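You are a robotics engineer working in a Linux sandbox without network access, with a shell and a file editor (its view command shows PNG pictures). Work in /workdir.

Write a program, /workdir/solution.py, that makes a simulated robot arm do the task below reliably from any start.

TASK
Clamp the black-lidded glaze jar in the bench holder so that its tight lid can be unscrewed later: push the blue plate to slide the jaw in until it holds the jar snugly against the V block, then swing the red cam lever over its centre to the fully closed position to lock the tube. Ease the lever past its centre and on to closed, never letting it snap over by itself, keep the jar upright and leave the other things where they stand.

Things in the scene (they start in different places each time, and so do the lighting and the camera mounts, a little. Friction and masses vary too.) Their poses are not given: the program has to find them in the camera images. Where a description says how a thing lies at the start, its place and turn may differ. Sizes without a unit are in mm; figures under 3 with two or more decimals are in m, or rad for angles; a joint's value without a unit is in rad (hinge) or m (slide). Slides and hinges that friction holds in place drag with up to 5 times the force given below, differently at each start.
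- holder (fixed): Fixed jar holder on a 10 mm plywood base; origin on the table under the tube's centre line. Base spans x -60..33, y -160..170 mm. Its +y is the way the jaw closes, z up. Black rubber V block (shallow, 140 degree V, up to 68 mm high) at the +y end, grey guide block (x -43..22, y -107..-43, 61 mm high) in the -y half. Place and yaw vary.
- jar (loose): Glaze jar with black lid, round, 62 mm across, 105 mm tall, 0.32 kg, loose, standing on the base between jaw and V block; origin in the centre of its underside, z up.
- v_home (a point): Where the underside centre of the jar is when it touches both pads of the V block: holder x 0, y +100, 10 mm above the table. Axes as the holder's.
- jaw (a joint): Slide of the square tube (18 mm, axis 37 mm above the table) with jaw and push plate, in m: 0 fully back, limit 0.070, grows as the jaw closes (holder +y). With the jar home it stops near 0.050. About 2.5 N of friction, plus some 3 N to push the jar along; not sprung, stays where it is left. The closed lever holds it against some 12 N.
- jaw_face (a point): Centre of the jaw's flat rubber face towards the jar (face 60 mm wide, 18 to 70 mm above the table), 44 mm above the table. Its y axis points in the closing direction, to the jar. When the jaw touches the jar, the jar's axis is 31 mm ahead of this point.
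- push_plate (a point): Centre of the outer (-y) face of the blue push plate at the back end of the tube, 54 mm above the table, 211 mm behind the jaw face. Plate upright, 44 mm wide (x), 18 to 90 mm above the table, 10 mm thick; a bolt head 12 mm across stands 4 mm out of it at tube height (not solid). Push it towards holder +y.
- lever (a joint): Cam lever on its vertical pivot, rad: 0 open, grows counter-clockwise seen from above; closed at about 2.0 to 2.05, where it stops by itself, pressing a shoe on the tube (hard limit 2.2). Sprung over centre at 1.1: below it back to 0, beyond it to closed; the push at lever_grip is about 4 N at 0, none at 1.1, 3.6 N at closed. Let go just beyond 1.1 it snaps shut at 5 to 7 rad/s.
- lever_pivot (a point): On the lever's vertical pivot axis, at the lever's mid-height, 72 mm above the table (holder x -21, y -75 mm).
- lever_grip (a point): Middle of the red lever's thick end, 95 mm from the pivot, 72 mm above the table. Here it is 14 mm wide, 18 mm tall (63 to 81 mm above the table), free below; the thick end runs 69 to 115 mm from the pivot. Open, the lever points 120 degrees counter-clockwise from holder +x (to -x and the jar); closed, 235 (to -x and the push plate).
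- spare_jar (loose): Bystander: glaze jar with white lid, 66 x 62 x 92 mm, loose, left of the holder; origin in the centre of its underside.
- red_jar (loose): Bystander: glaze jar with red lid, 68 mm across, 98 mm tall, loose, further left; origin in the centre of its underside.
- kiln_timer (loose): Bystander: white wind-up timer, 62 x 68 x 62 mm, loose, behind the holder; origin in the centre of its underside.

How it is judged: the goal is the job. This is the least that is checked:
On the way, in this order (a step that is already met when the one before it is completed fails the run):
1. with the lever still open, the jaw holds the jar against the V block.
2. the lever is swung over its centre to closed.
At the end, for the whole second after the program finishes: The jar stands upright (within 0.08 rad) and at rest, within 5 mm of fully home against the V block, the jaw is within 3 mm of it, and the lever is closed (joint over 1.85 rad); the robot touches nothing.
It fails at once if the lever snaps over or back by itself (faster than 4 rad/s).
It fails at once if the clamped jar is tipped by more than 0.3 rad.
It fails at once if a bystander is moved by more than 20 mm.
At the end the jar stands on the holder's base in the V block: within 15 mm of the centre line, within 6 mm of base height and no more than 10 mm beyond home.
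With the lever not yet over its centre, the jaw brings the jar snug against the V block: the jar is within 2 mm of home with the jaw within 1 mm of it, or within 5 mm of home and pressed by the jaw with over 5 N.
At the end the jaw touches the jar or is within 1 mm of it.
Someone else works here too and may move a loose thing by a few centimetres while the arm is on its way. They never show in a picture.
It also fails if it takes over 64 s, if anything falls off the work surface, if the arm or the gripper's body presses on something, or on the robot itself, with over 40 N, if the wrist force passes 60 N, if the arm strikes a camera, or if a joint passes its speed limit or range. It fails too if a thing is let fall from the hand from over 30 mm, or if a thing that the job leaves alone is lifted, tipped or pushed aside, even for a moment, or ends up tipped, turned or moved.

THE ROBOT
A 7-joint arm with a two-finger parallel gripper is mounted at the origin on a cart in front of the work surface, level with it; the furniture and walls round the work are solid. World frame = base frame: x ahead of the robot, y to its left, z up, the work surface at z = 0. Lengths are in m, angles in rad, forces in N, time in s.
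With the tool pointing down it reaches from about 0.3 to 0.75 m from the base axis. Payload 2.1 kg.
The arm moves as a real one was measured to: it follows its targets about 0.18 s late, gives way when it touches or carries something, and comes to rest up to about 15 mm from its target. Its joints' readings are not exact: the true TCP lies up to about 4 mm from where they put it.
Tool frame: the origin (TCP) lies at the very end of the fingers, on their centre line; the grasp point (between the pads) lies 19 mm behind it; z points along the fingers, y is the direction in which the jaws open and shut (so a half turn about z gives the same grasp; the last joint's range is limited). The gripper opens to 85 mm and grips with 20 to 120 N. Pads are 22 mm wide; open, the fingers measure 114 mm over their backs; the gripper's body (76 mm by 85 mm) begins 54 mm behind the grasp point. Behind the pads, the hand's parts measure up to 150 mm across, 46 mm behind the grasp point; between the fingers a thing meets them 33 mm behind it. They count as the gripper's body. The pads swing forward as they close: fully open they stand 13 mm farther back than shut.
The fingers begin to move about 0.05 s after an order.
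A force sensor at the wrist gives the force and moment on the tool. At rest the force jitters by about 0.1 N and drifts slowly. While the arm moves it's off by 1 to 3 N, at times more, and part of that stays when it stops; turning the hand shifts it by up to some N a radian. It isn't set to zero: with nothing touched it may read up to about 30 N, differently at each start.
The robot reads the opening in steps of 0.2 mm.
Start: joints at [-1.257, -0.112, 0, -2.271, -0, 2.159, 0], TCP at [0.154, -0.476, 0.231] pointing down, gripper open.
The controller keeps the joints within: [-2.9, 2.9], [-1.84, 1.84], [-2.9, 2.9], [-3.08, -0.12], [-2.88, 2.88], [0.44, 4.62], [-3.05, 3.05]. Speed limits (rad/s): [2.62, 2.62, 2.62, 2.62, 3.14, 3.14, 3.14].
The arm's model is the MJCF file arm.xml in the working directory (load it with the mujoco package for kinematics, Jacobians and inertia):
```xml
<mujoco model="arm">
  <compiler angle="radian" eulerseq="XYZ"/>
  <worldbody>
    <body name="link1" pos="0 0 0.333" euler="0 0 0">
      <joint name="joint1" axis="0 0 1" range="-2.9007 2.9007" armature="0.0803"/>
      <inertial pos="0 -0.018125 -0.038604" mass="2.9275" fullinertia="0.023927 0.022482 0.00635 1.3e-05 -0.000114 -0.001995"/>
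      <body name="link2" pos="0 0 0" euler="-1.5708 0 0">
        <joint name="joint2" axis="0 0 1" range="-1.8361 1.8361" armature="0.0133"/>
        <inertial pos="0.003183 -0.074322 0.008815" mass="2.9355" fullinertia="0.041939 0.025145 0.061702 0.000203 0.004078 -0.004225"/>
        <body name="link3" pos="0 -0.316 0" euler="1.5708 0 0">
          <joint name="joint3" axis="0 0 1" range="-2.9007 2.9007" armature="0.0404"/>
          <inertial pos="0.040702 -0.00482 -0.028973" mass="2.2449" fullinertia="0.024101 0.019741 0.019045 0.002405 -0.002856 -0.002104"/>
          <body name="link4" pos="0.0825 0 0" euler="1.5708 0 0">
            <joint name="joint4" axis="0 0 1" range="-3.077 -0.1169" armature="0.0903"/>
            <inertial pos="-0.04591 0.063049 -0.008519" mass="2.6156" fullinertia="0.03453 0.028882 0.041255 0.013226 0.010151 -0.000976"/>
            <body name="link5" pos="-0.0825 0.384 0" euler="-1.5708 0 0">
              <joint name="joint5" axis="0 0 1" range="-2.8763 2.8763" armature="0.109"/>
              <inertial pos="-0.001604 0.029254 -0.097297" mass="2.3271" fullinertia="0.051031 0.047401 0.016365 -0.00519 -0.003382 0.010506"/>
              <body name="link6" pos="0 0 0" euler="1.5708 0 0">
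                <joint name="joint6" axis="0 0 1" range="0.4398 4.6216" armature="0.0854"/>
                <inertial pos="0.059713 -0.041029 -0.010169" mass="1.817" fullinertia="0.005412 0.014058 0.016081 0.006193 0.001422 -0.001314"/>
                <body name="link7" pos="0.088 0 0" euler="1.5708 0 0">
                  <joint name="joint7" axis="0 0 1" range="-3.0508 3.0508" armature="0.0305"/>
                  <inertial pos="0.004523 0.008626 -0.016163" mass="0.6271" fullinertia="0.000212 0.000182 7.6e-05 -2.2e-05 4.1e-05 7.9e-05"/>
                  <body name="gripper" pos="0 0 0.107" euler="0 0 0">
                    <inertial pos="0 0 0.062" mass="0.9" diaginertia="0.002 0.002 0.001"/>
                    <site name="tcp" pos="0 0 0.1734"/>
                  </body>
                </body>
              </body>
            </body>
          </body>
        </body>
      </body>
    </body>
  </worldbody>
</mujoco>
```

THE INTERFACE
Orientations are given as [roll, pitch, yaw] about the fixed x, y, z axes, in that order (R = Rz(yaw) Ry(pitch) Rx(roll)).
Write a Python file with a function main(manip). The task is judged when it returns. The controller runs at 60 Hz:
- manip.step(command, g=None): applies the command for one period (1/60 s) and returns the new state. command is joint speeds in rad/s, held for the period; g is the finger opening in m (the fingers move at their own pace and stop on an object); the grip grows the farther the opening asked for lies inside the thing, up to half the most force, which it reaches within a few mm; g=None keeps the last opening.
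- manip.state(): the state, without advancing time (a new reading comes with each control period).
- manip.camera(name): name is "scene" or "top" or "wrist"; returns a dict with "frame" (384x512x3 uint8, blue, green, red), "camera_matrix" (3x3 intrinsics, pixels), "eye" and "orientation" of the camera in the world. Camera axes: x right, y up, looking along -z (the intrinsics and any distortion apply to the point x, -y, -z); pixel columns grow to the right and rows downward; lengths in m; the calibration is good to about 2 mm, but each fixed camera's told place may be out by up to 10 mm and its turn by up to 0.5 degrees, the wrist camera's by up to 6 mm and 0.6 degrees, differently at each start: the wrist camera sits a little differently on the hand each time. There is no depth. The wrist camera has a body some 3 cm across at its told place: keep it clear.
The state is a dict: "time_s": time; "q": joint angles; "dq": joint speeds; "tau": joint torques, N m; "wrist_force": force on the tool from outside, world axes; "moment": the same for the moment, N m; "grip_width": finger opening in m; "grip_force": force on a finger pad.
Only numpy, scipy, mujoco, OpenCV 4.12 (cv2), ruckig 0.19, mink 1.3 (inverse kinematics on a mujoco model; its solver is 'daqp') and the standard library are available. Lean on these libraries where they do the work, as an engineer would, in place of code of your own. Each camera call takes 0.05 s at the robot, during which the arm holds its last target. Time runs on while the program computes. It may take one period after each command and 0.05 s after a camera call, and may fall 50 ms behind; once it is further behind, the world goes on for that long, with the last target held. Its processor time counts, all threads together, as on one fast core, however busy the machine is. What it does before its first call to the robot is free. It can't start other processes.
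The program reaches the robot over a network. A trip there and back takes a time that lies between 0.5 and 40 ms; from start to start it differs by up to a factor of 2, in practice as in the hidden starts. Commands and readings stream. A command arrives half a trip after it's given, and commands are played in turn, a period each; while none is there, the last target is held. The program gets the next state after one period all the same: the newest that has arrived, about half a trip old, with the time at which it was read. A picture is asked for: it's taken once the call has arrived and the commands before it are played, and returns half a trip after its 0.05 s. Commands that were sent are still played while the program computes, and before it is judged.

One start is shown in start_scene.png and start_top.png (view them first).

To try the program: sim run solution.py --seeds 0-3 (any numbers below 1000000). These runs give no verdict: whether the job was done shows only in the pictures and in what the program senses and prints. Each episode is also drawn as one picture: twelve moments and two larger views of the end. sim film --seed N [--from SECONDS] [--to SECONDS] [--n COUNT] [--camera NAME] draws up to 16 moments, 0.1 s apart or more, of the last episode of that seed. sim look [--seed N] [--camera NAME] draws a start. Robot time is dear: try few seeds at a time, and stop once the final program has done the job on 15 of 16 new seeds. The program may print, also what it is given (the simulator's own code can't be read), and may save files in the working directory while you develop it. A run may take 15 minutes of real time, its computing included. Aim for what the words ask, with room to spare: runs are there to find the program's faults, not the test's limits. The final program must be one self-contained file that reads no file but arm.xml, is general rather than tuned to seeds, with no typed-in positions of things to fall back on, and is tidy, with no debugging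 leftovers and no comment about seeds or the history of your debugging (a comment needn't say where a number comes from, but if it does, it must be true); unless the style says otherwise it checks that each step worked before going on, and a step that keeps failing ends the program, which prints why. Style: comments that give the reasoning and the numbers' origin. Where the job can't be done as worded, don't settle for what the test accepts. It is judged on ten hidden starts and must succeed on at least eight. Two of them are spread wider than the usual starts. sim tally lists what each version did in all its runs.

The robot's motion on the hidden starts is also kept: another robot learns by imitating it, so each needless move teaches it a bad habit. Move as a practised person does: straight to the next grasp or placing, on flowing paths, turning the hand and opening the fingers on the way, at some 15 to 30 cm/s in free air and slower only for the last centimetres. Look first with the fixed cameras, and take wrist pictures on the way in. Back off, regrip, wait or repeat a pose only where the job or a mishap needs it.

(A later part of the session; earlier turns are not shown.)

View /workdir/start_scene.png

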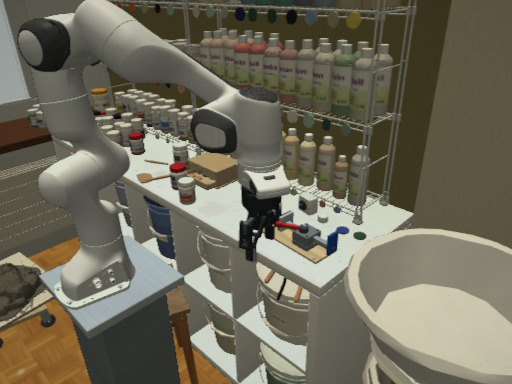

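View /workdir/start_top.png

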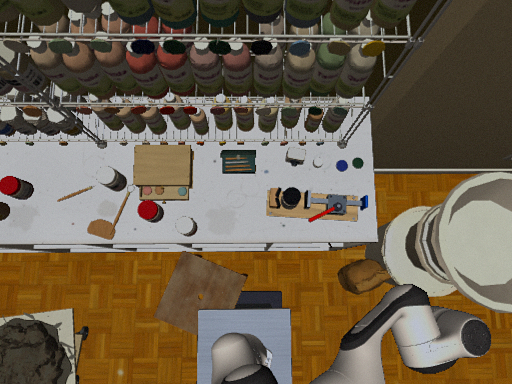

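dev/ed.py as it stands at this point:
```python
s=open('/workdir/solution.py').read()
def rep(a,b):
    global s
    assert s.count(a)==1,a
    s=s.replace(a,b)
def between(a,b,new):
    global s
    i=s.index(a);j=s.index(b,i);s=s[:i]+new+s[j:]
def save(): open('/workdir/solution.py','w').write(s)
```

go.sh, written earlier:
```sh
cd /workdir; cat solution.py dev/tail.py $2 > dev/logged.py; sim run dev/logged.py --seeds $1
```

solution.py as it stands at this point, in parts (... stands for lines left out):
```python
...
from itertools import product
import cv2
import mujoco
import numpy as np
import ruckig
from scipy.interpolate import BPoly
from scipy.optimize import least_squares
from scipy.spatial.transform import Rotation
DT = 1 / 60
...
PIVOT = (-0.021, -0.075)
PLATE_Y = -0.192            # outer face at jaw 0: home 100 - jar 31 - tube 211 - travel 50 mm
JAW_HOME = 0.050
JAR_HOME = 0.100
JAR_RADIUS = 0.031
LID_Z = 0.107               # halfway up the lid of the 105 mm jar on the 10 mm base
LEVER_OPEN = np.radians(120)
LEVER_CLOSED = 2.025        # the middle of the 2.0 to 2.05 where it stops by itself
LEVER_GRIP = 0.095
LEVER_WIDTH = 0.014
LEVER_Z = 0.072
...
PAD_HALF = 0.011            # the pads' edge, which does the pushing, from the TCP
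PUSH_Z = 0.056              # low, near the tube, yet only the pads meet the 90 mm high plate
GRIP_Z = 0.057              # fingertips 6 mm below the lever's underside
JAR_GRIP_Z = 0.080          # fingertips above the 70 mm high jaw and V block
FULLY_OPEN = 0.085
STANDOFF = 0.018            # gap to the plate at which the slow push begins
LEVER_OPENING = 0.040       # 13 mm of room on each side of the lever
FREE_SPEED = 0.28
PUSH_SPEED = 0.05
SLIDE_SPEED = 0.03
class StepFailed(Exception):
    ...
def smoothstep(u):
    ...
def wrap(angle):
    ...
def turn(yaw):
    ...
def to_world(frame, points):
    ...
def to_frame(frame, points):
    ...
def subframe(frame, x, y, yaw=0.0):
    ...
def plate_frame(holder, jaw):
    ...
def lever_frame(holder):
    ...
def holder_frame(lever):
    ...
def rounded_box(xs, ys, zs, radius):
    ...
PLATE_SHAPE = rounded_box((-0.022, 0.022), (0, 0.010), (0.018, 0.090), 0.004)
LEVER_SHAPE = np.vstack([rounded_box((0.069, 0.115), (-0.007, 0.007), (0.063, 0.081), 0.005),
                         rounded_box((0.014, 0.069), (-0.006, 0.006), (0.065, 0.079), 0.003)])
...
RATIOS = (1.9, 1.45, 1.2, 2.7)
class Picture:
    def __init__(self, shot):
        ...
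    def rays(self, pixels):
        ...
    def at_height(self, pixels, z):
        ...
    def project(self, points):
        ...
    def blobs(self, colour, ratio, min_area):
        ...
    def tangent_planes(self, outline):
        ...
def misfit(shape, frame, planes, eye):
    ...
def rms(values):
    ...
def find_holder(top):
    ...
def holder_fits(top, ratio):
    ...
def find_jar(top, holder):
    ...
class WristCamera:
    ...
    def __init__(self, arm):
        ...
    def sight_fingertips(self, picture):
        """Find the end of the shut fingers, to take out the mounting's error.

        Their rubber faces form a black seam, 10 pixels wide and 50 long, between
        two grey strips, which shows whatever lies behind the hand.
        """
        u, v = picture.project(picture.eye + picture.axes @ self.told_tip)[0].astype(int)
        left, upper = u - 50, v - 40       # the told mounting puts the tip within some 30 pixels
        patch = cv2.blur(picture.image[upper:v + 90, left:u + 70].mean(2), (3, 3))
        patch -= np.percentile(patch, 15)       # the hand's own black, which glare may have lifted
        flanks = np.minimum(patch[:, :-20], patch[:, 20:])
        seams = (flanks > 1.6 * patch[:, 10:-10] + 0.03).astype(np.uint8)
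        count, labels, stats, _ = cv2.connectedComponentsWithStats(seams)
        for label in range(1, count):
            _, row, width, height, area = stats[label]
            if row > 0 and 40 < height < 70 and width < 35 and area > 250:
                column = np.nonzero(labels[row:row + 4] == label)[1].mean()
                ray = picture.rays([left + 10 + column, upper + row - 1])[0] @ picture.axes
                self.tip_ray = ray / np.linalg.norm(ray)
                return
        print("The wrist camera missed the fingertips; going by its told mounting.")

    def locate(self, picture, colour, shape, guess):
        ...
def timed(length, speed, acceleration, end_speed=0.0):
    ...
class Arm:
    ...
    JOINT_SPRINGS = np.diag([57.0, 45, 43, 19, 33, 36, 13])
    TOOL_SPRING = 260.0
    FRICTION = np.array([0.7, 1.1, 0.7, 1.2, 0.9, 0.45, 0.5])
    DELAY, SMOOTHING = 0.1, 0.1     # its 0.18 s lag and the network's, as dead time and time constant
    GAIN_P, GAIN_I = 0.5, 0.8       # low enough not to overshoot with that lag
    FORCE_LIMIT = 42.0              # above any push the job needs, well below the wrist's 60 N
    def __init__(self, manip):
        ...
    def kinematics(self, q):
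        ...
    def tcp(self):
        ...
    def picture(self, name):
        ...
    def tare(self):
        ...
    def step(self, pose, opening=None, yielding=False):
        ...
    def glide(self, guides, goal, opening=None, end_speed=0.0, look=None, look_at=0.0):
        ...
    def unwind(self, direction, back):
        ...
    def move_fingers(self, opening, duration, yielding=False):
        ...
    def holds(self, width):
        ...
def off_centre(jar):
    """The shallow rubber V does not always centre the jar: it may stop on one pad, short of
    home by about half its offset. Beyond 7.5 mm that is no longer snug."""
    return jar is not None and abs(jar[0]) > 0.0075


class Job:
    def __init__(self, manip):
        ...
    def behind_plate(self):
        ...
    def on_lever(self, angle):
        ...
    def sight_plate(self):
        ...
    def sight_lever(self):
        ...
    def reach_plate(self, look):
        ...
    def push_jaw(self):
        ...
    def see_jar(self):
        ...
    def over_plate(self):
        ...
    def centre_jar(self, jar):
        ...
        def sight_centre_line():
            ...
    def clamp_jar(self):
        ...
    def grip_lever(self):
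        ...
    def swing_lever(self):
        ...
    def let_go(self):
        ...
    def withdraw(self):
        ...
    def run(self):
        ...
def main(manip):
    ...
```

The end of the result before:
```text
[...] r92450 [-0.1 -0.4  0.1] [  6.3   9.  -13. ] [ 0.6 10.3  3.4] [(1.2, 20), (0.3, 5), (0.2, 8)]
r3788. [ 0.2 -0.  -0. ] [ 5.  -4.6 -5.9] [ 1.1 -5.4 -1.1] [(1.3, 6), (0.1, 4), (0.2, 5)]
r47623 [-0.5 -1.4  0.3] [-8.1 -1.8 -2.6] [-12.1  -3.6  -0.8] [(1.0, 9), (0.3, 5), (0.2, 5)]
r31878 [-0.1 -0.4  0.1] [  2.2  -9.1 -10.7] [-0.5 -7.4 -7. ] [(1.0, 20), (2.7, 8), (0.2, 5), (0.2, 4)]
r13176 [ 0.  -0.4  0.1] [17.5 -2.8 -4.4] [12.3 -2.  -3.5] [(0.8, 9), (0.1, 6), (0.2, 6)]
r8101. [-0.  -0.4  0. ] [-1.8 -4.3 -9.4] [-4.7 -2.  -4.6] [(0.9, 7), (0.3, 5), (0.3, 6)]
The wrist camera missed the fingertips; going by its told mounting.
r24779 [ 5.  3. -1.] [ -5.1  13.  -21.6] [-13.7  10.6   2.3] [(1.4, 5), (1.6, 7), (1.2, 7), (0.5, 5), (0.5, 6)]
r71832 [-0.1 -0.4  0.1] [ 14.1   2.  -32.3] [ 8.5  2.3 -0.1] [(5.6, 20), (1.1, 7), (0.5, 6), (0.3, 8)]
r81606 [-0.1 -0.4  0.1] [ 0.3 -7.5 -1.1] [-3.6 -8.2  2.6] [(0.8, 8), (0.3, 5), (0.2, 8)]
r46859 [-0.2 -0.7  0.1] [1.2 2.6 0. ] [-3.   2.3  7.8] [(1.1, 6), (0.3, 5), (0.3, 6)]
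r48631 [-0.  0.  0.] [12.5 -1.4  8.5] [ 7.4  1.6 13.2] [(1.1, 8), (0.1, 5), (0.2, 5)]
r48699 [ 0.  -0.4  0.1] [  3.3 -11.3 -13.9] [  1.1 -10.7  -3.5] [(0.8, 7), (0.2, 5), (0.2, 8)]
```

```bash
cd /workdir; python3 - <<'E'
import sys,glob,os; sys.path[:0]=['/workdir','/workdir/dev']
from solution import *; import pickle, lib
o=[]
for f in sorted(glob.glob('/workdir/dev/r*.pkl'),key=os.path.getmtime):
    L=pickle.load(open(f,'rb'));W=[(s,Picture(c)) for n,s,c in L['pics'] if n=='wrist']
    class A: state=W[0][0]; kinematics=staticmethod(lib.fk); picture=staticmethod(lambda n:W[0][1])
    w=WristCamera(A);p=W[1][1];w.sight_fingertips(p);uv=p.project(p.eye+p.axes@w.tip_ray)[0]
    im=cv2.resize((np.clip(p.image[230:330,250:350],0,1)**.6*255).astype('u1'),None,fx=2,fy=2);cv2.circle(im,tuple(((uv-[250,230])*2).astype(int).tolist()),3,(0,0,255),-1);o.append(im)
cv2.imwrite('dev/a.png',np.vstack([np.hstack(o[i:i+7]) for i in (0,7,14)]))
E
```

View /workdir/dev/a.png

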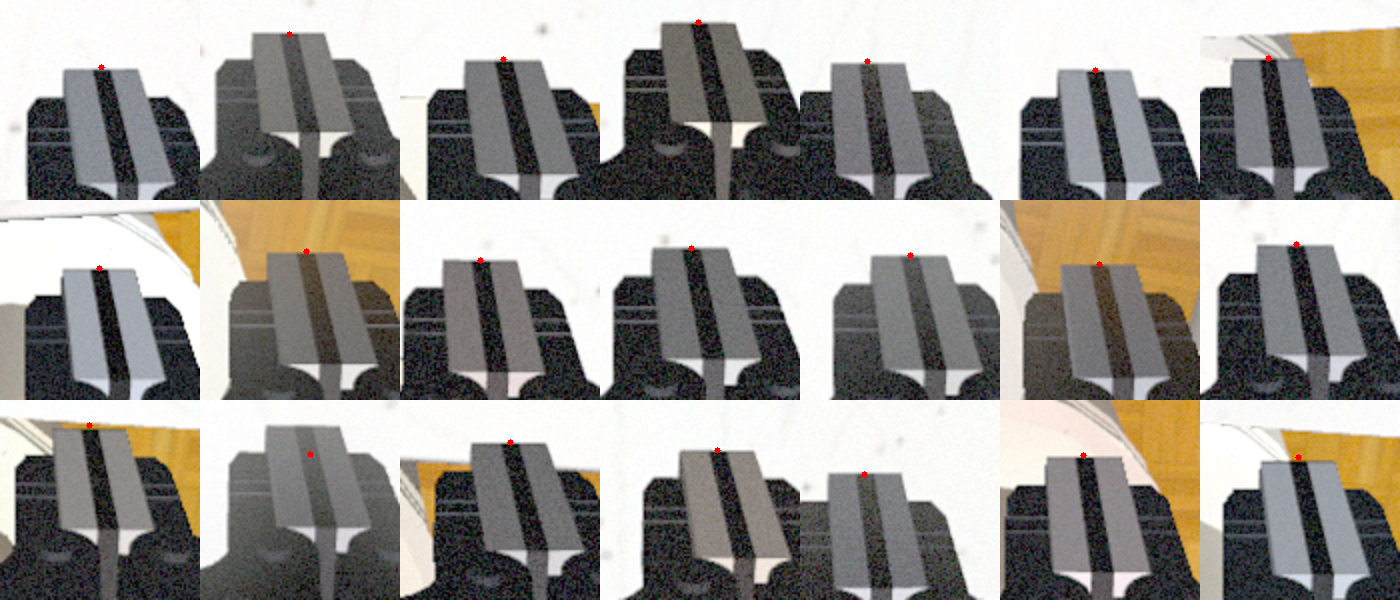

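```bash
cd /workdir/dev; cp ../solution.py old.py; python3 - <<'E'
from ed import *
rep("        patch -= np.percentile(patch, 15)       # the hand's own black, which glare may have lifted\n","")
rep("seams = (flanks > 1.6 * patch[:, 10:-10] + 0.03).astype(np.uint8)","seams = (flanks - patch[:, 10:-10] > 0.045).astype(np.uint8)     # a difference, as glare lifts both")
save()
E
cd ..; python3 dev/re.py_ | cut -c1-80
```

```text
r57695 [-0.2 -0.7  0.1] [-0.3  2.5 17.4] [-3.9  2.1 13.4] [(1.2, 8), (0.2, 5), (
r91444 [-0.2 -0.7  0.1] [13.5 -5.7  8.1] [10.6 -1.7 20.7] [(0.9, 17), (1.5, 6), 
r56857 [-0.2 -0.7  0.1] [ 3.6  3.3 -5.7] [ 1.5  3.2 -3.1] [(1.8, 20), (0.2, 5), 
r36309 [-0.1 -0.4  0.1] [6.9 1.5 0.9] [3.1 4.8 5.9] [(1.1, 7), (0.2, 5), (0.3, 4
r86820 [ 0.1 -0.4  0.1] [ 12.5 -11.4   4.2] [  9.2 -10.2   7.2] [(1.1, 8), (2.6,
r65312 [-0.  -0.4  0.1] [ -3.6   0.2 -24.5] [-7.9  0.9 -2.6] [(1.2, 20), (0.4, 5
r87997 [-0.  -0.4  0.1] [ 6.3 -4.8  1.2] [ 3.3 -1.4 15.6] [(1.2, 7), (0.3, 4), (
r9586. [-0.1 -0.4  0.1] [ 17.1   1.3 -42.7] [12.7  4.   3. ] [(0.9, 7), (0.6, 5)
r96543 [-0.1 -0.4  0.1] [-2.   1.3 28. ] [-8.4  0.5  4.4] [(1.0, 9), (2.4, 7), (
r92450 [ 0.1 -0.4  0. ] [  6.3   8.6 -12.8] [ 0.8 10.   3.4] [(1.2, 20), (0.3, 5
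r3788. [-0.2 -0.4  0.1] [ 5.2 -5.  -5.6] [ 1.5 -5.6 -1.1] [(1.3, 6), (0.1, 4), (
r47623 [-0.2 -0.7  0.1] [-7.9 -2.5 -2.1] [-11.6  -4.2  -0.9] [(1.0, 9), (0.3, 5)
r31878 [-0.1 -0.4  0.1] [  2.4  -9.5 -10.4] [-0.2 -7.6 -7. ] [(1.0, 20), (2.7, 6
r13176 [-0.1 -0.4  0.1] [17.6 -3.2 -4.2] [12.5 -2.3 -3.5] [(0.8, 9), (0.1, 6), (
r8101. [-0.1 -0.4  0.1] [-1.7 -4.7 -9.2] [-4.4 -2.3 -4.6] [(0.9, 7), (0.3, 5), (
r24779 [-1.3 -5.7  0.9] [ -2.9   7.1 -18.3] [-9.1  5.4  2. ] [(1.4, 5), (1.6, 8)
r71832 [-0.  -0.4  0.1] [ 14.3   1.6 -32.1] [8.7 2.  0. ] [(5.6, 20), (1.1, 7), 
r81606 [-0.1 -0.4  0.1] [ 0.5 -7.9 -0.9] [-3.2 -8.4  2.6] [(0.8, 8), (0.3, 5), (
r46859 [-0.  -0.7  0.1] [1.4 1.8 0.5] [-2.5  1.7  7.8] [(1.1, 6), (0.3, 5), (0.3
r48631 [ 0.  -0.4  0.1] [12.5 -1.8  8.7] [ 7.6  1.2 13.2] [(1.1, 8), (0.1, 5), (
r48699 [ 0.1 -0.4  0.1] [  3.4 -11.7 -13.7] [  1.2 -11.   -3.5] [(0.8, 7), (0.2,
```

```bash
cd /workdir; sed -i 's/upper + row - 1\]/upper + row]/' solution.py; sim run solution.py --seeds 7000-7007 | tee dev/f1.txt | grep -v -e printed -e drawn
```

```text
seed 7000: ran (12.91 s)
  peaks (forces smoothed over 0.04 s; joint_speed as a share of its limit): {'wrist_N': 25.2, 'joint_speed': 0.45}
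    Jar clamped: jaw at 49.9 mm, lever at 1.99 rad.
seed 7001: ran (12.78 s)
  peaks (forces smoothed over 0.04 s; joint_speed as a share of its limit): {'wrist_N': 26.04, 'joint_speed': 0.45}
    Jar clamped: jaw at 53.6 mm, lever at 1.98 rad.
seed 7002: ran (13.15 s)
  peaks (forces smoothed over 0.04 s; joint_speed as a share of its limit): {'wrist_N': 19.56, 'joint_speed': 0.44}
    Jar clamped: jaw at 52.3 mm, lever at 1.99 rad.
seed 7003: ran (12.94 s)
  peaks (forces smoothed over 0.04 s; joint_speed as a share of its limit): {'wrist_N': 22.41, 'joint_speed': 0.45}
    Jar clamped: jaw at 48.2 mm, lever at 1.98 rad.
seed 7004: ran (12.77 s)
  peaks (forces smoothed over 0.04 s; joint_speed as a share of its limit): {'wrist_N': 25.2, 'joint_speed': 0.41}
    Jar clamped: jaw at 46.8 mm, lever at 1.99 rad.
seed 7005: ran (12.77 s)
  peaks (forces smoothed over 0.04 s; joint_speed as a share of its limit): {'wrist_N': 24.33, 'joint_speed': 0.45}
    Jar clamped: jaw at 45.9 mm, lever at 1.98 rad.
seed 7006: ran (12.93 s)
  peaks (forces smoothed over 0.04 s; joint_speed as a share of its limit): {'wrist_N': 22.63, 'joint_speed': 0.44}
    Jar clamped: jaw at 48.0 mm, lever at 1.99 rad.
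seed 7007: ran (13.07 s)
  peaks (forces smoothed over 0.04 s; joint_speed as a share of its limit): {'wrist_N': 27.4, 'joint_speed': 0.45}
    Jar clamped: jaw at 49.0 mm, lever at 1.99 rad.
8 run
```

```bash
cd /workdir; sim run solution.py --seeds 7008-7015 | tee dev/f2.txt | grep -v -e printed -e drawn; python3 - <<'E'
import re,cv2,numpy as np
fs=re.findall(r'picture: (\S+)',open('dev/f1.txt').read()+open('dev/f2.txt').read());print(len(fs));o=[]
for f in fs:
    i=cv2.imread(f);t=np.hstack([i[845:1125,150:410],cv2.resize(i[830:970,780:1060],None,fx=2,fy=2,interpolation=cv2.INTER_CUBIC)[:,:440]]);cv2.putText(t,f[-8:-4],(5,20),0,.7,(0,0,255),2);o.append(t)
o+=[o[0]*0]*(-len(o)%3);cv2.imwrite('dev/a.png',np.vstack([np.hstack(o[i:i+3]) for i in range(0,len(o),3)]))
E
sim film --seed 7005 --from 5.6 --to 11.6 --n 16 --camera wrist; sim tally
```

View /workdir/dev/a.png

```text
seed 7008: ran (13.13 s)
  peaks (forces smoothed over 0.04 s; joint_speed as a share of its limit): {'wrist_N': 27.77, 'joint_speed': 0.44}
    Jar clamped: jaw at 51.0 mm, lever at 1.98 rad.
seed 7009: ran (13.0 s)
  peaks (forces smoothed over 0.04 s; joint_speed as a share of its limit): {'wrist_N': 26.07, 'joint_speed': 0.46}
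    Jar clamped: jaw at 49.8 mm, lever at 1.99 rad.
seed 7010: ran (12.99 s)
  peaks (forces smoothed over 0.04 s; joint_speed as a share of its limit): {'wrist_N': 24.29, 'joint_speed': 0.45}
    Jar clamped: jaw at 48.0 mm, lever at 1.99 rad.
seed 7011: ran (13.07 s)
  peaks (forces smoothed over 0.04 s; joint_speed as a share of its limit): {'wrist_N': 22.16, 'joint_speed': 0.44}
    Jar clamped: jaw at 50.8 mm, lever at 1.98 rad.
seed 7012: ran (12.97 s, 0.05 s of it while the program computed)
  peaks (forces smoothed over 0.04 s; joint_speed as a share of its limit): {'wrist_N': 27.83, 'joint_speed': 0.44}
    Jar clamped: jaw at 47.4 mm, lever at 1.98 rad.
seed 7013: ran (12.91 s)
  peaks (forces smoothed over 0.04 s; joint_speed as a share of its limit): {'wrist_N': 18.5, 'joint_speed': 0.44}
    Jar clamped: jaw at 46.0 mm, lever at 1.98 rad.
seed 7014: ran (13.03 s)
  peaks (forces smoothed over 0.04 s; joint_speed as a share of its limit): {'wrist_N': 27.66, 'joint_speed': 0.46}
    Jar clamped: jaw at 52.7 mm, lever at 1.99 rad.
seed 7015: ran (12.86 s)
  peaks (forces smoothed over 0.04 s; joint_speed as a share of its limit): {'wrist_N': 26.89, 'joint_speed': 0.45}
    Jar clamped: jaw at 47.0 mm, lever at 1.98 rad.
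8 run
16
picture: /workdir/pics/part_0_7005.png
version 1, dev/p0.py: 1 runs, on seeds 0; peak wrist force 0 N, highest fall 0 mm, largest shift of a thing to be left alone 0 mm
version 2, dev/p1.py: 1 runs, on seeds 0; peak wrist force 1 N, highest fall 0 mm, largest shift of a thing to be left alone 0 mm
version 3, dev/logged.py: 2 runs, on seeds 0-1; peak wrist force 29 N, highest fall 0 mm, largest shift of a thing to be left alone 2 mm
version 4, dev/logged.py: 6 runs, on seeds 1-6; peak wrist force 27 N, highest fall 0 mm, largest shift of a thing to be left alone 2 mm
version 5, dev/logged.py: 3 runs, on seeds 1-3; peak wrist force 26 N, highest fall 0 mm, largest shift of a thing to be left alone 2 mm
version 6, dev/logged.py: 1 runs, on seeds 5; peak wrist force 39 N, highest fall 0 mm, largest shift of a thing to be left alone 0 mm
version 7, dev/logged.py: 3 runs, on seeds 1-3; peak wrist force 28 N, highest fall 0 mm, largest shift of a thing to be left alone 2 mm
version 8, dev/logged.py: 2 runs, on seeds 1-2; peak wrist force 26 N, highest fall 0 mm, largest shift of a thing to be left alone 2 mm
version 9, dev/logged.py: 7 runs, on seeds 8-14; peak wrist force 25 N, highest fall 0 mm, largest shift of a thing to be left alone 2 mm
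version 10, dev/logged.py: 8 runs, on seeds 500-507; peak wrist force 28 N, highest fall 0 mm, largest shift of a thing to be left alone 2 mm
version 11, solution.py as it stands: 16 runs, on seeds 7000-7015; peak wrist force 28 N, highest fall 0 mm, largest shift of a thing to be left alone 2 mm
```

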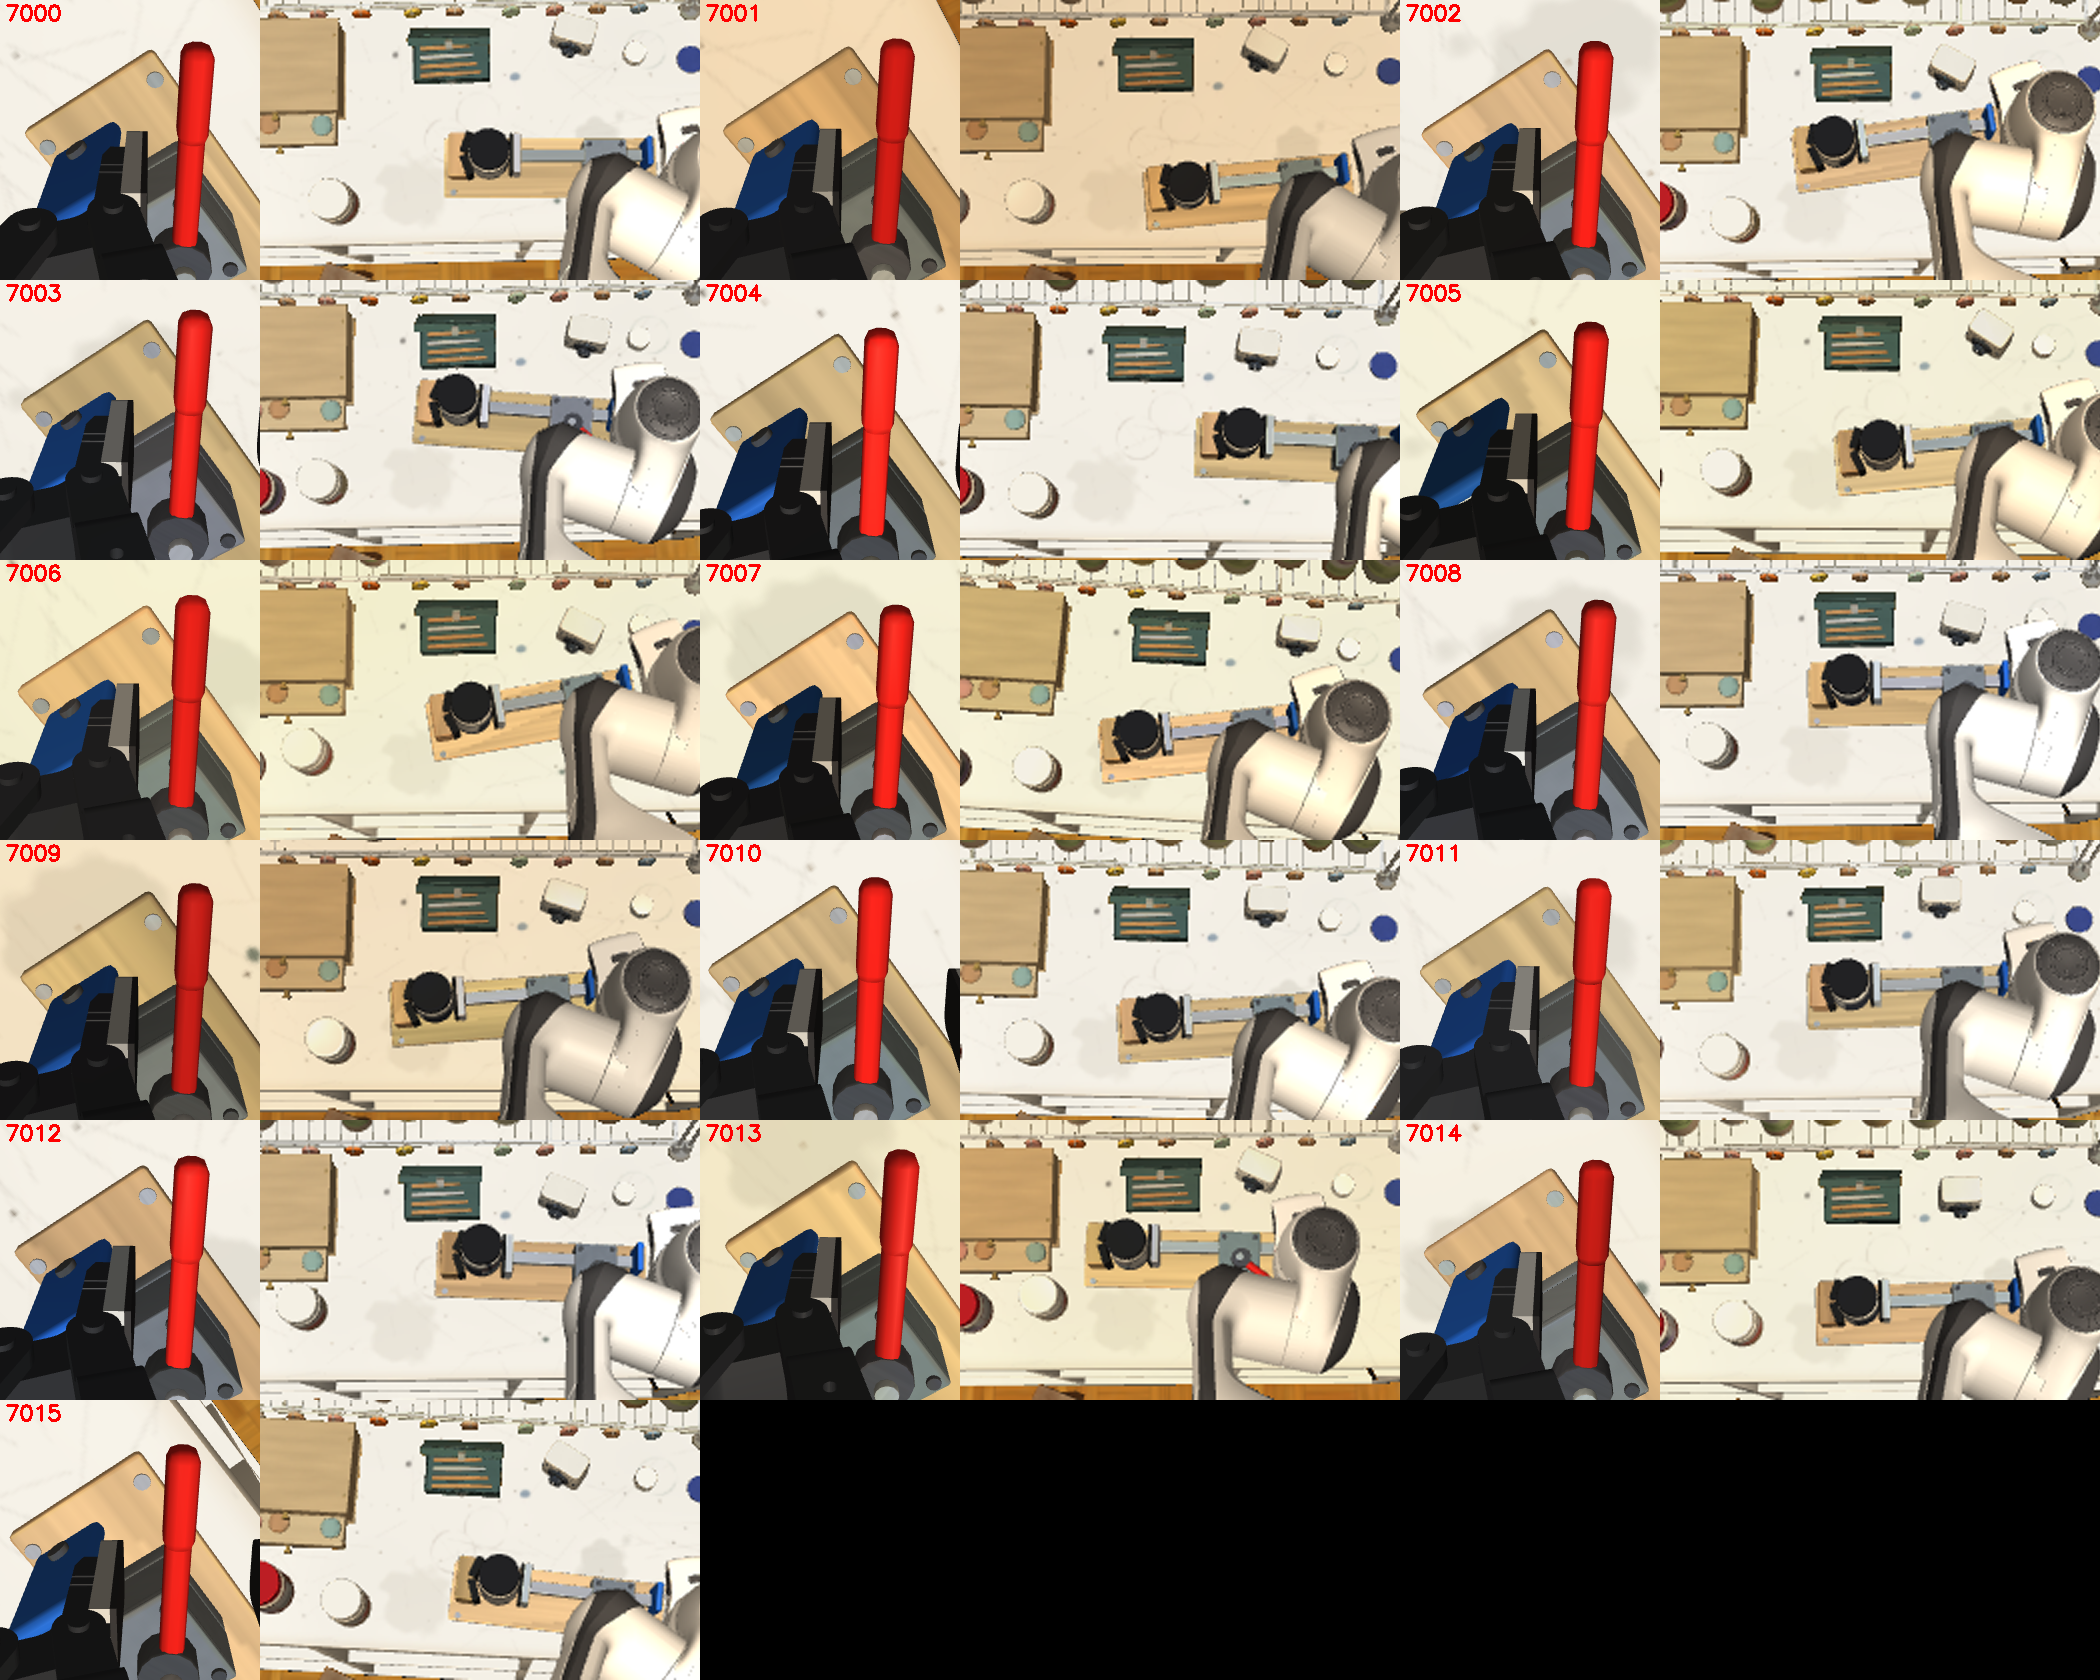

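```bash
cd /workdir; cat > dev/idle.py <<'E'
import numpy as np
def main(m):
    for _ in range(700): m.step(np.zeros(7))
E
sim run dev/idle.py --seeds 1 | head -1; sim tally | tail -1
python3 - <<'E'
import re,cv2,numpy as np
fs=re.findall(r'picture: (\S+)',open('dev/f1.txt').read()+open('dev/f2.txt').read())
import glob,os
ref=[max(glob.glob(f'pics/film_*_{n}.png'),key=os.path.getmtime) for n in range(500,508)]+[min(glob.glob('pics/film_*_5.png'),key=os.path.getmtime)]
for f in ref+fs:
    i=cv2.imread(f)[845:1125,150:410].astype('f4');w=np.median(i[5:30,60:140].reshape(-1,3),0);i=i/w;b,g,r=cv2.split(i)
    wood=((r>1.22*b)&(g>.6*r)&(r>.6)).astype('u1');wood[:,175:]=0;n,l,st,_=cv2.connectedComponentsWithStats(cv2.morphologyEx(wood,cv2.MORPH_OPEN,np.ones((3,3))));W=np.argwhere(l==l[105,125])[:,::-1]
    H=cv2.convexHull(W.astype('i4'))[:,0].astype(float);E=np.roll(H,-1,0)-H;ok=(E[:,0]>0)&(E[:,1]<0);k=np.argmax(np.linalg.norm(E,axis=1)*ok);d=E[k]/np.linalg.norm(E[k]);nn=np.array([-d[1],d[0]])
    s=(W-H[k])@nn;wid=np.ptp(W[s<7]@d);B=np.argwhere((b>1.8*r+.05))[:,::-1];B=B[B[:,1]>100]
    print(f[-8:-4],'plate to base end %.1f mm'%(np.sort((B-H[k])@nn)[5]/wid*93),round(wid))
E
```

View /workdir/pics/part_0_7005.png

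```text
seed 1: ran (12.97 s)
version 12, dev/idle.py: 1 runs, on seeds 1; peak wrist force 0 N, highest fall 0 mm, largest shift of a thing to be left alone 0 mm
_500 plate to base end 21.9 mm 153
_501 plate to base end 23.1 mm 153
_502 plate to base end 22.4 mm 152
_503 plate to base end 23.4 mm 155
_504 plate to base end 23.2 mm 152
_505 plate to base end 23.9 mm 153
_506 plate to base end 22.7 mm 155
_507 plate to base end 21.6 mm 153
10_5 plate to base end 19.2 mm 150
7000 plate to base end 22.9 mm 153
7001 plate to base end 23.8 mm 152
7002 plate to base end 23.9 mm 154
7003 plate to base end 22.2 mm 154
7004 plate to base end 23.2 mm 155
7005 plate to base end 18.8 mm 155
7006 plate to base end 24.0 mm 157
7007 plate to base end 24.7 mm 152
7008 plate to base end 22.9 mm 155
7009 plate to base end 22.9 mm 154
7010 plate to base end 23.2 mm 153
7011 plate to base end 23.3 mm 155
7012 plate to base end 22.2 mm 156
7013 plate to base end 18.9 mm 156
7014 plate to base end 24.5 mm 153
7015 plate to base end 20.4 mm 156
```

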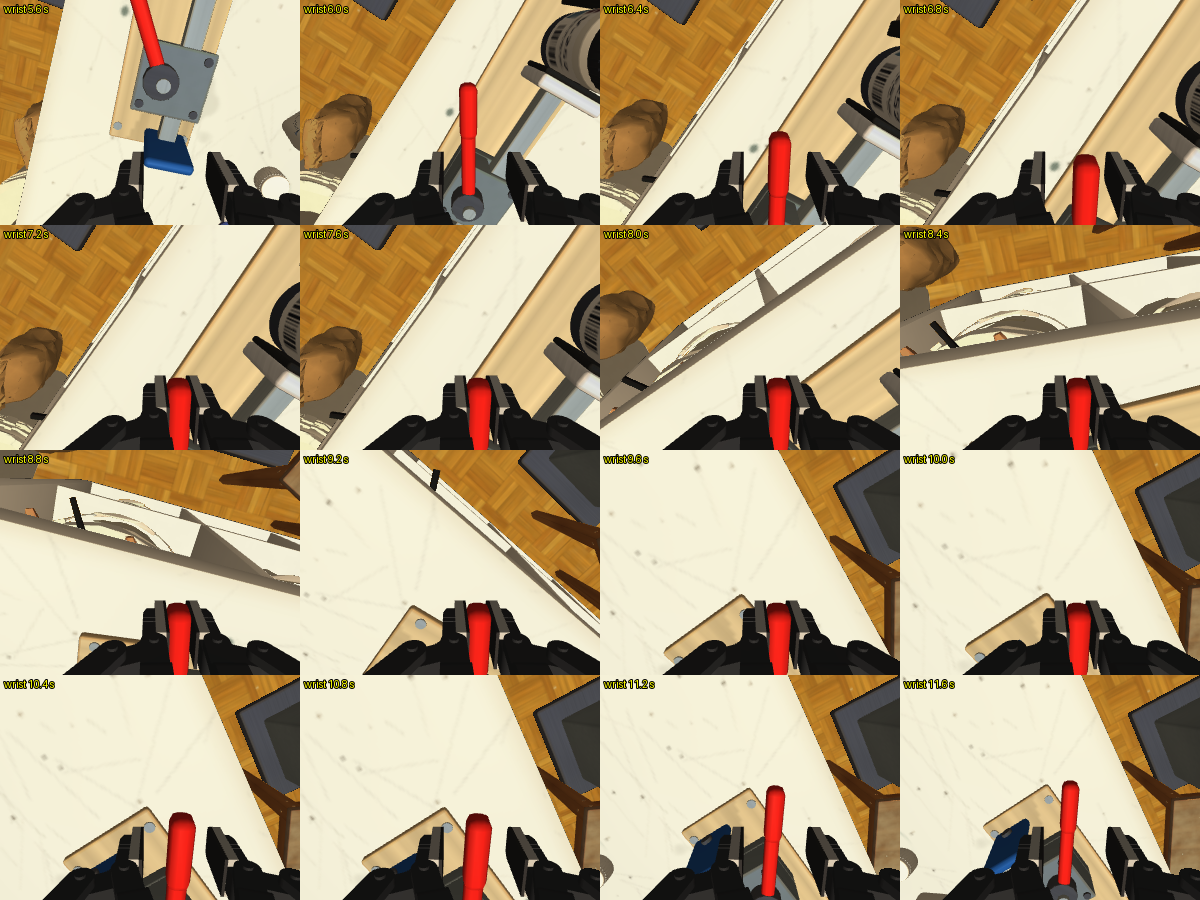

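```bash
cd /workdir; cat > dev/exp.py <<'E'

def run(self):
    arm=self.arm; f=turn(self.holder[2])[:,1]
    def peek():
        h=arm.pose[3]; g=to_world(self.holder,[.014,.035,.19])
        arm.glide([*self.over_plate(),g+[0,0,.02]],np.r_[g,h],0.085); arm.move_fingers(.085,.6); arm.picture('wrist')
    self.reach_plate(self.sight_plate); print(self.see_jar())
    self.push_jaw(); print('jaw',self.jaw); arm.unwind(f,.008); jar=self.see_jar(); print(jar); peek()
    h=arm.pose[3]; arm.glide([],np.r_[to_world(self.holder,[.014,.085,.135]),h]); arm.move_fingers(.085,.5); arm.picture('wrist')
    g=to_world(self.holder,[jar[0]-.003,.097,JAR_GRIP_Z]); arm.glide([g+[0,0,.05]],np.r_[g,h]); arm.move_fingers(.057,.7)
    p=arm.pose.copy()
    for a in timed(1.2,1.2,4): arm.step(p+[0,0,0,a],yielding=True)
    arm.move_fingers(.057,.3,True); print('F',arm.force); arm.move_fingers(.085,.4); arm.glide([],arm.pose+[0,0,.07,0])
    self.jaw-=.003; self.reach_plate(None); self.push_jaw(); print('jaw after turn',self.jaw); arm.unwind(f,.008); print(self.see_jar()); peek()
    self.grip_lever(); self.let_go()
Job.run=run
E
sh dev/go.sh 7005,7013 dev/exp.py | grep -v drawn; sim tally | tail -1; python3 - <<'E'
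import pickle,cv2,numpy as np,glob,os
o=[]
for f in sorted(glob.glob('dev/r*.pkl'),key=os.path.getmtime)[-2:]:
    print(f);L=pickle.load(open(f,'rb'));o.append(np.hstack([c['frame'][:,100:420] for n,s,c in L['pics'] if n=='wrist'][2:5]))
cv2.imwrite('dev/a.png',cv2.resize(((np.vstack(o)/255)**.5*255).astype('u1'),None,fx=2,fy=2,interpolation=cv2.INTER_CUBIC))
E
```

View /workdir/dev/a.png

```text
seed 7005: ran (24.3 s)
  peaks (forces smoothed over 0.04 s; joint_speed as a share of its limit): {'wrist_N': 28.57, 'joint_speed': 0.43}
  printed:
    [0.001 0.089]
    jaw 0.045856235211927554
    [0.001 0.094]
    F [-0.44294193 -0.20451622 -0.33020819]
    jaw after turn 0.048949455367729156
    [0.002 0.096]
    tip corr mm [ 2.8  2.7 -0.7]
    r33152
seed 7013: ran (24.5 s)
  peaks (forces smoothed over 0.04 s; joint_speed as a share of its limit): {'wrist_N': 27.41, 'joint_speed': 0.39}
  printed:
    [-0.004  0.094]
    jaw 0.04596210591086958
    [-0.004  0.098]
    F [-0.78422724  0.58313244  0.78791754]
    jaw after turn 0.04892817103062455
    [-0.005  0.102]
    tip corr mm [ 4.2 -2.4 -0.1]
    r33061
2 run
version 13, dev/logged.py: 2 runs, on seeds 7005,7013; peak wrist force 29 N, highest fall 0 mm, largest shift of a thing to be left alone 0 mm
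dev/r33061.pkl
dev/r33152.pkl
```

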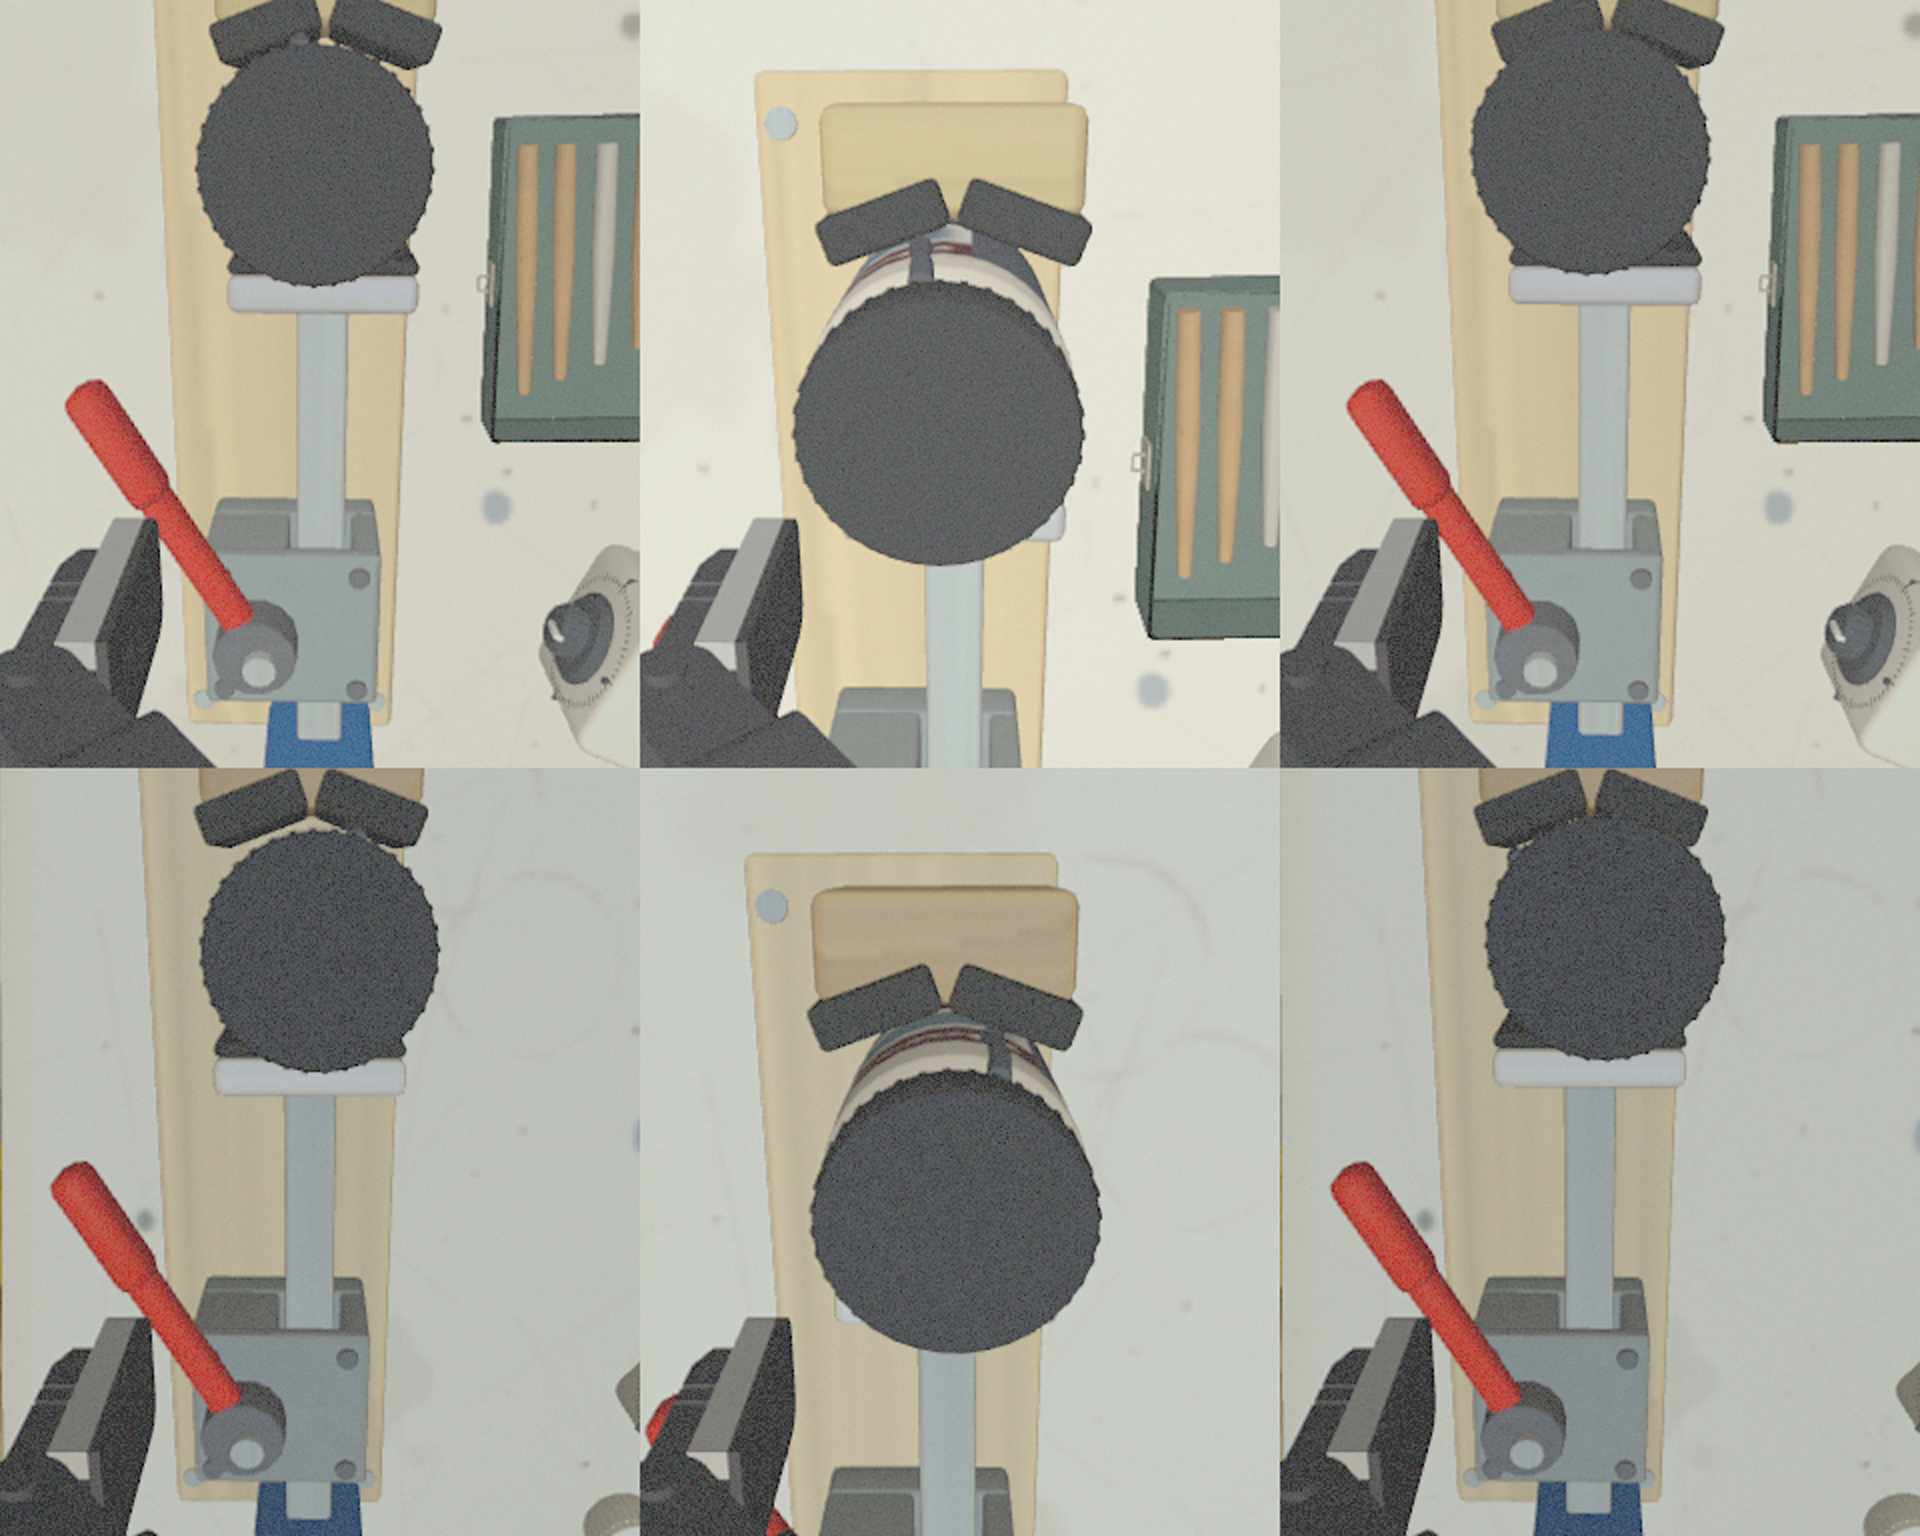

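```bash
cd /workdir; python3 - <<'E'
import sys,glob,os; sys.path[:0]=['/workdir']
from solution import *; import pickle
for n in (13176,8101,24779,71832,81606,46859,48631,48699):
    L=pickle.load(open(f'dev/r{n}.pkl','rb'));T=[c for k,s,c in L['pics'] if k=='top'];p=Picture(T[0]);a,b=[cv2.cvtColor(c['frame'],cv2.COLOR_BGR2GRAY) for c in (T[0],T[-1])];o=[]
    for box in ([[.39,.2,.05],[.52,.2,.05],[.52,.45,.05],[.39,.45,.05]],[[.64,-.1,.03],[.72,-.1,.03],[.72,-.18,.03],[.64,-.18,.03]]):
        m=np.zeros_like(a);cv2.fillPoly(m,[p.project(box).astype('i4')],255);f=cv2.goodFeaturesToTrack(a,15,.15,3,mask=m);g,_,_=cv2.calcOpticalFlowPyrLK(a,b,f,None,winSize=(11,11),maxLevel=0);o.append(round(float(np.percentile(np.linalg.norm(g-f,axis=2),90))*3.4,2))
    print(n,'jars, timer shift mm',o)
E
cp solution.py dev/tested.py; cd dev; python3 - <<'E'
from ed import *
between('    """The shallow rubber V','    return jar is not None','''    """The shallow rubber V does not centre the jar: it stops on one pad, short of home by
    tan(20 degrees) of its offset. At 7.5 mm aside that is nearly 3 mm, no longer snug."""
''')
save()
E
cd ..; diff dev/tested.py solution.py; sim run solution.py --seeds 7016 | grep -v drawn
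```

```text
13176 jars, timer shift mm [0.19, 0.18]
8101 jars, timer shift mm [0.17, 0.13]
24779 jars, timer shift mm [0.14, 0.13]
71832 jars, timer shift mm [0.11, 0.16]
81606 jars, timer shift mm [0.24, 0.33]
46859 jars, timer shift mm [0.21, 0.14]
48631 jars, timer shift mm [0.19, 0.17]
48699 jars, timer shift mm [0.16, 0.14]
416,417c416,417
<     """The shallow rubber V does not always centre the jar: it may stop on one pad, short of
<     home by about half its offset. Beyond 7.5 mm that is no longer snug."""
---
>     """The shallow rubber V does not centre the jar: it stops on one pad, short of home by
>     tan(20 degrees) of its offset. At 7.5 mm aside that is nearly 3 mm, no longer snug."""
seed 7016: ran (12.54 s)
  peaks (forces smoothed over 0.04 s; joint_speed as a share of its limit): {'wrist_N': 19.59, 'joint_speed': 0.45}
  printed:
    Jar clamped: jaw at 48.1 mm, lever at 1.98 rad.
1 run
```

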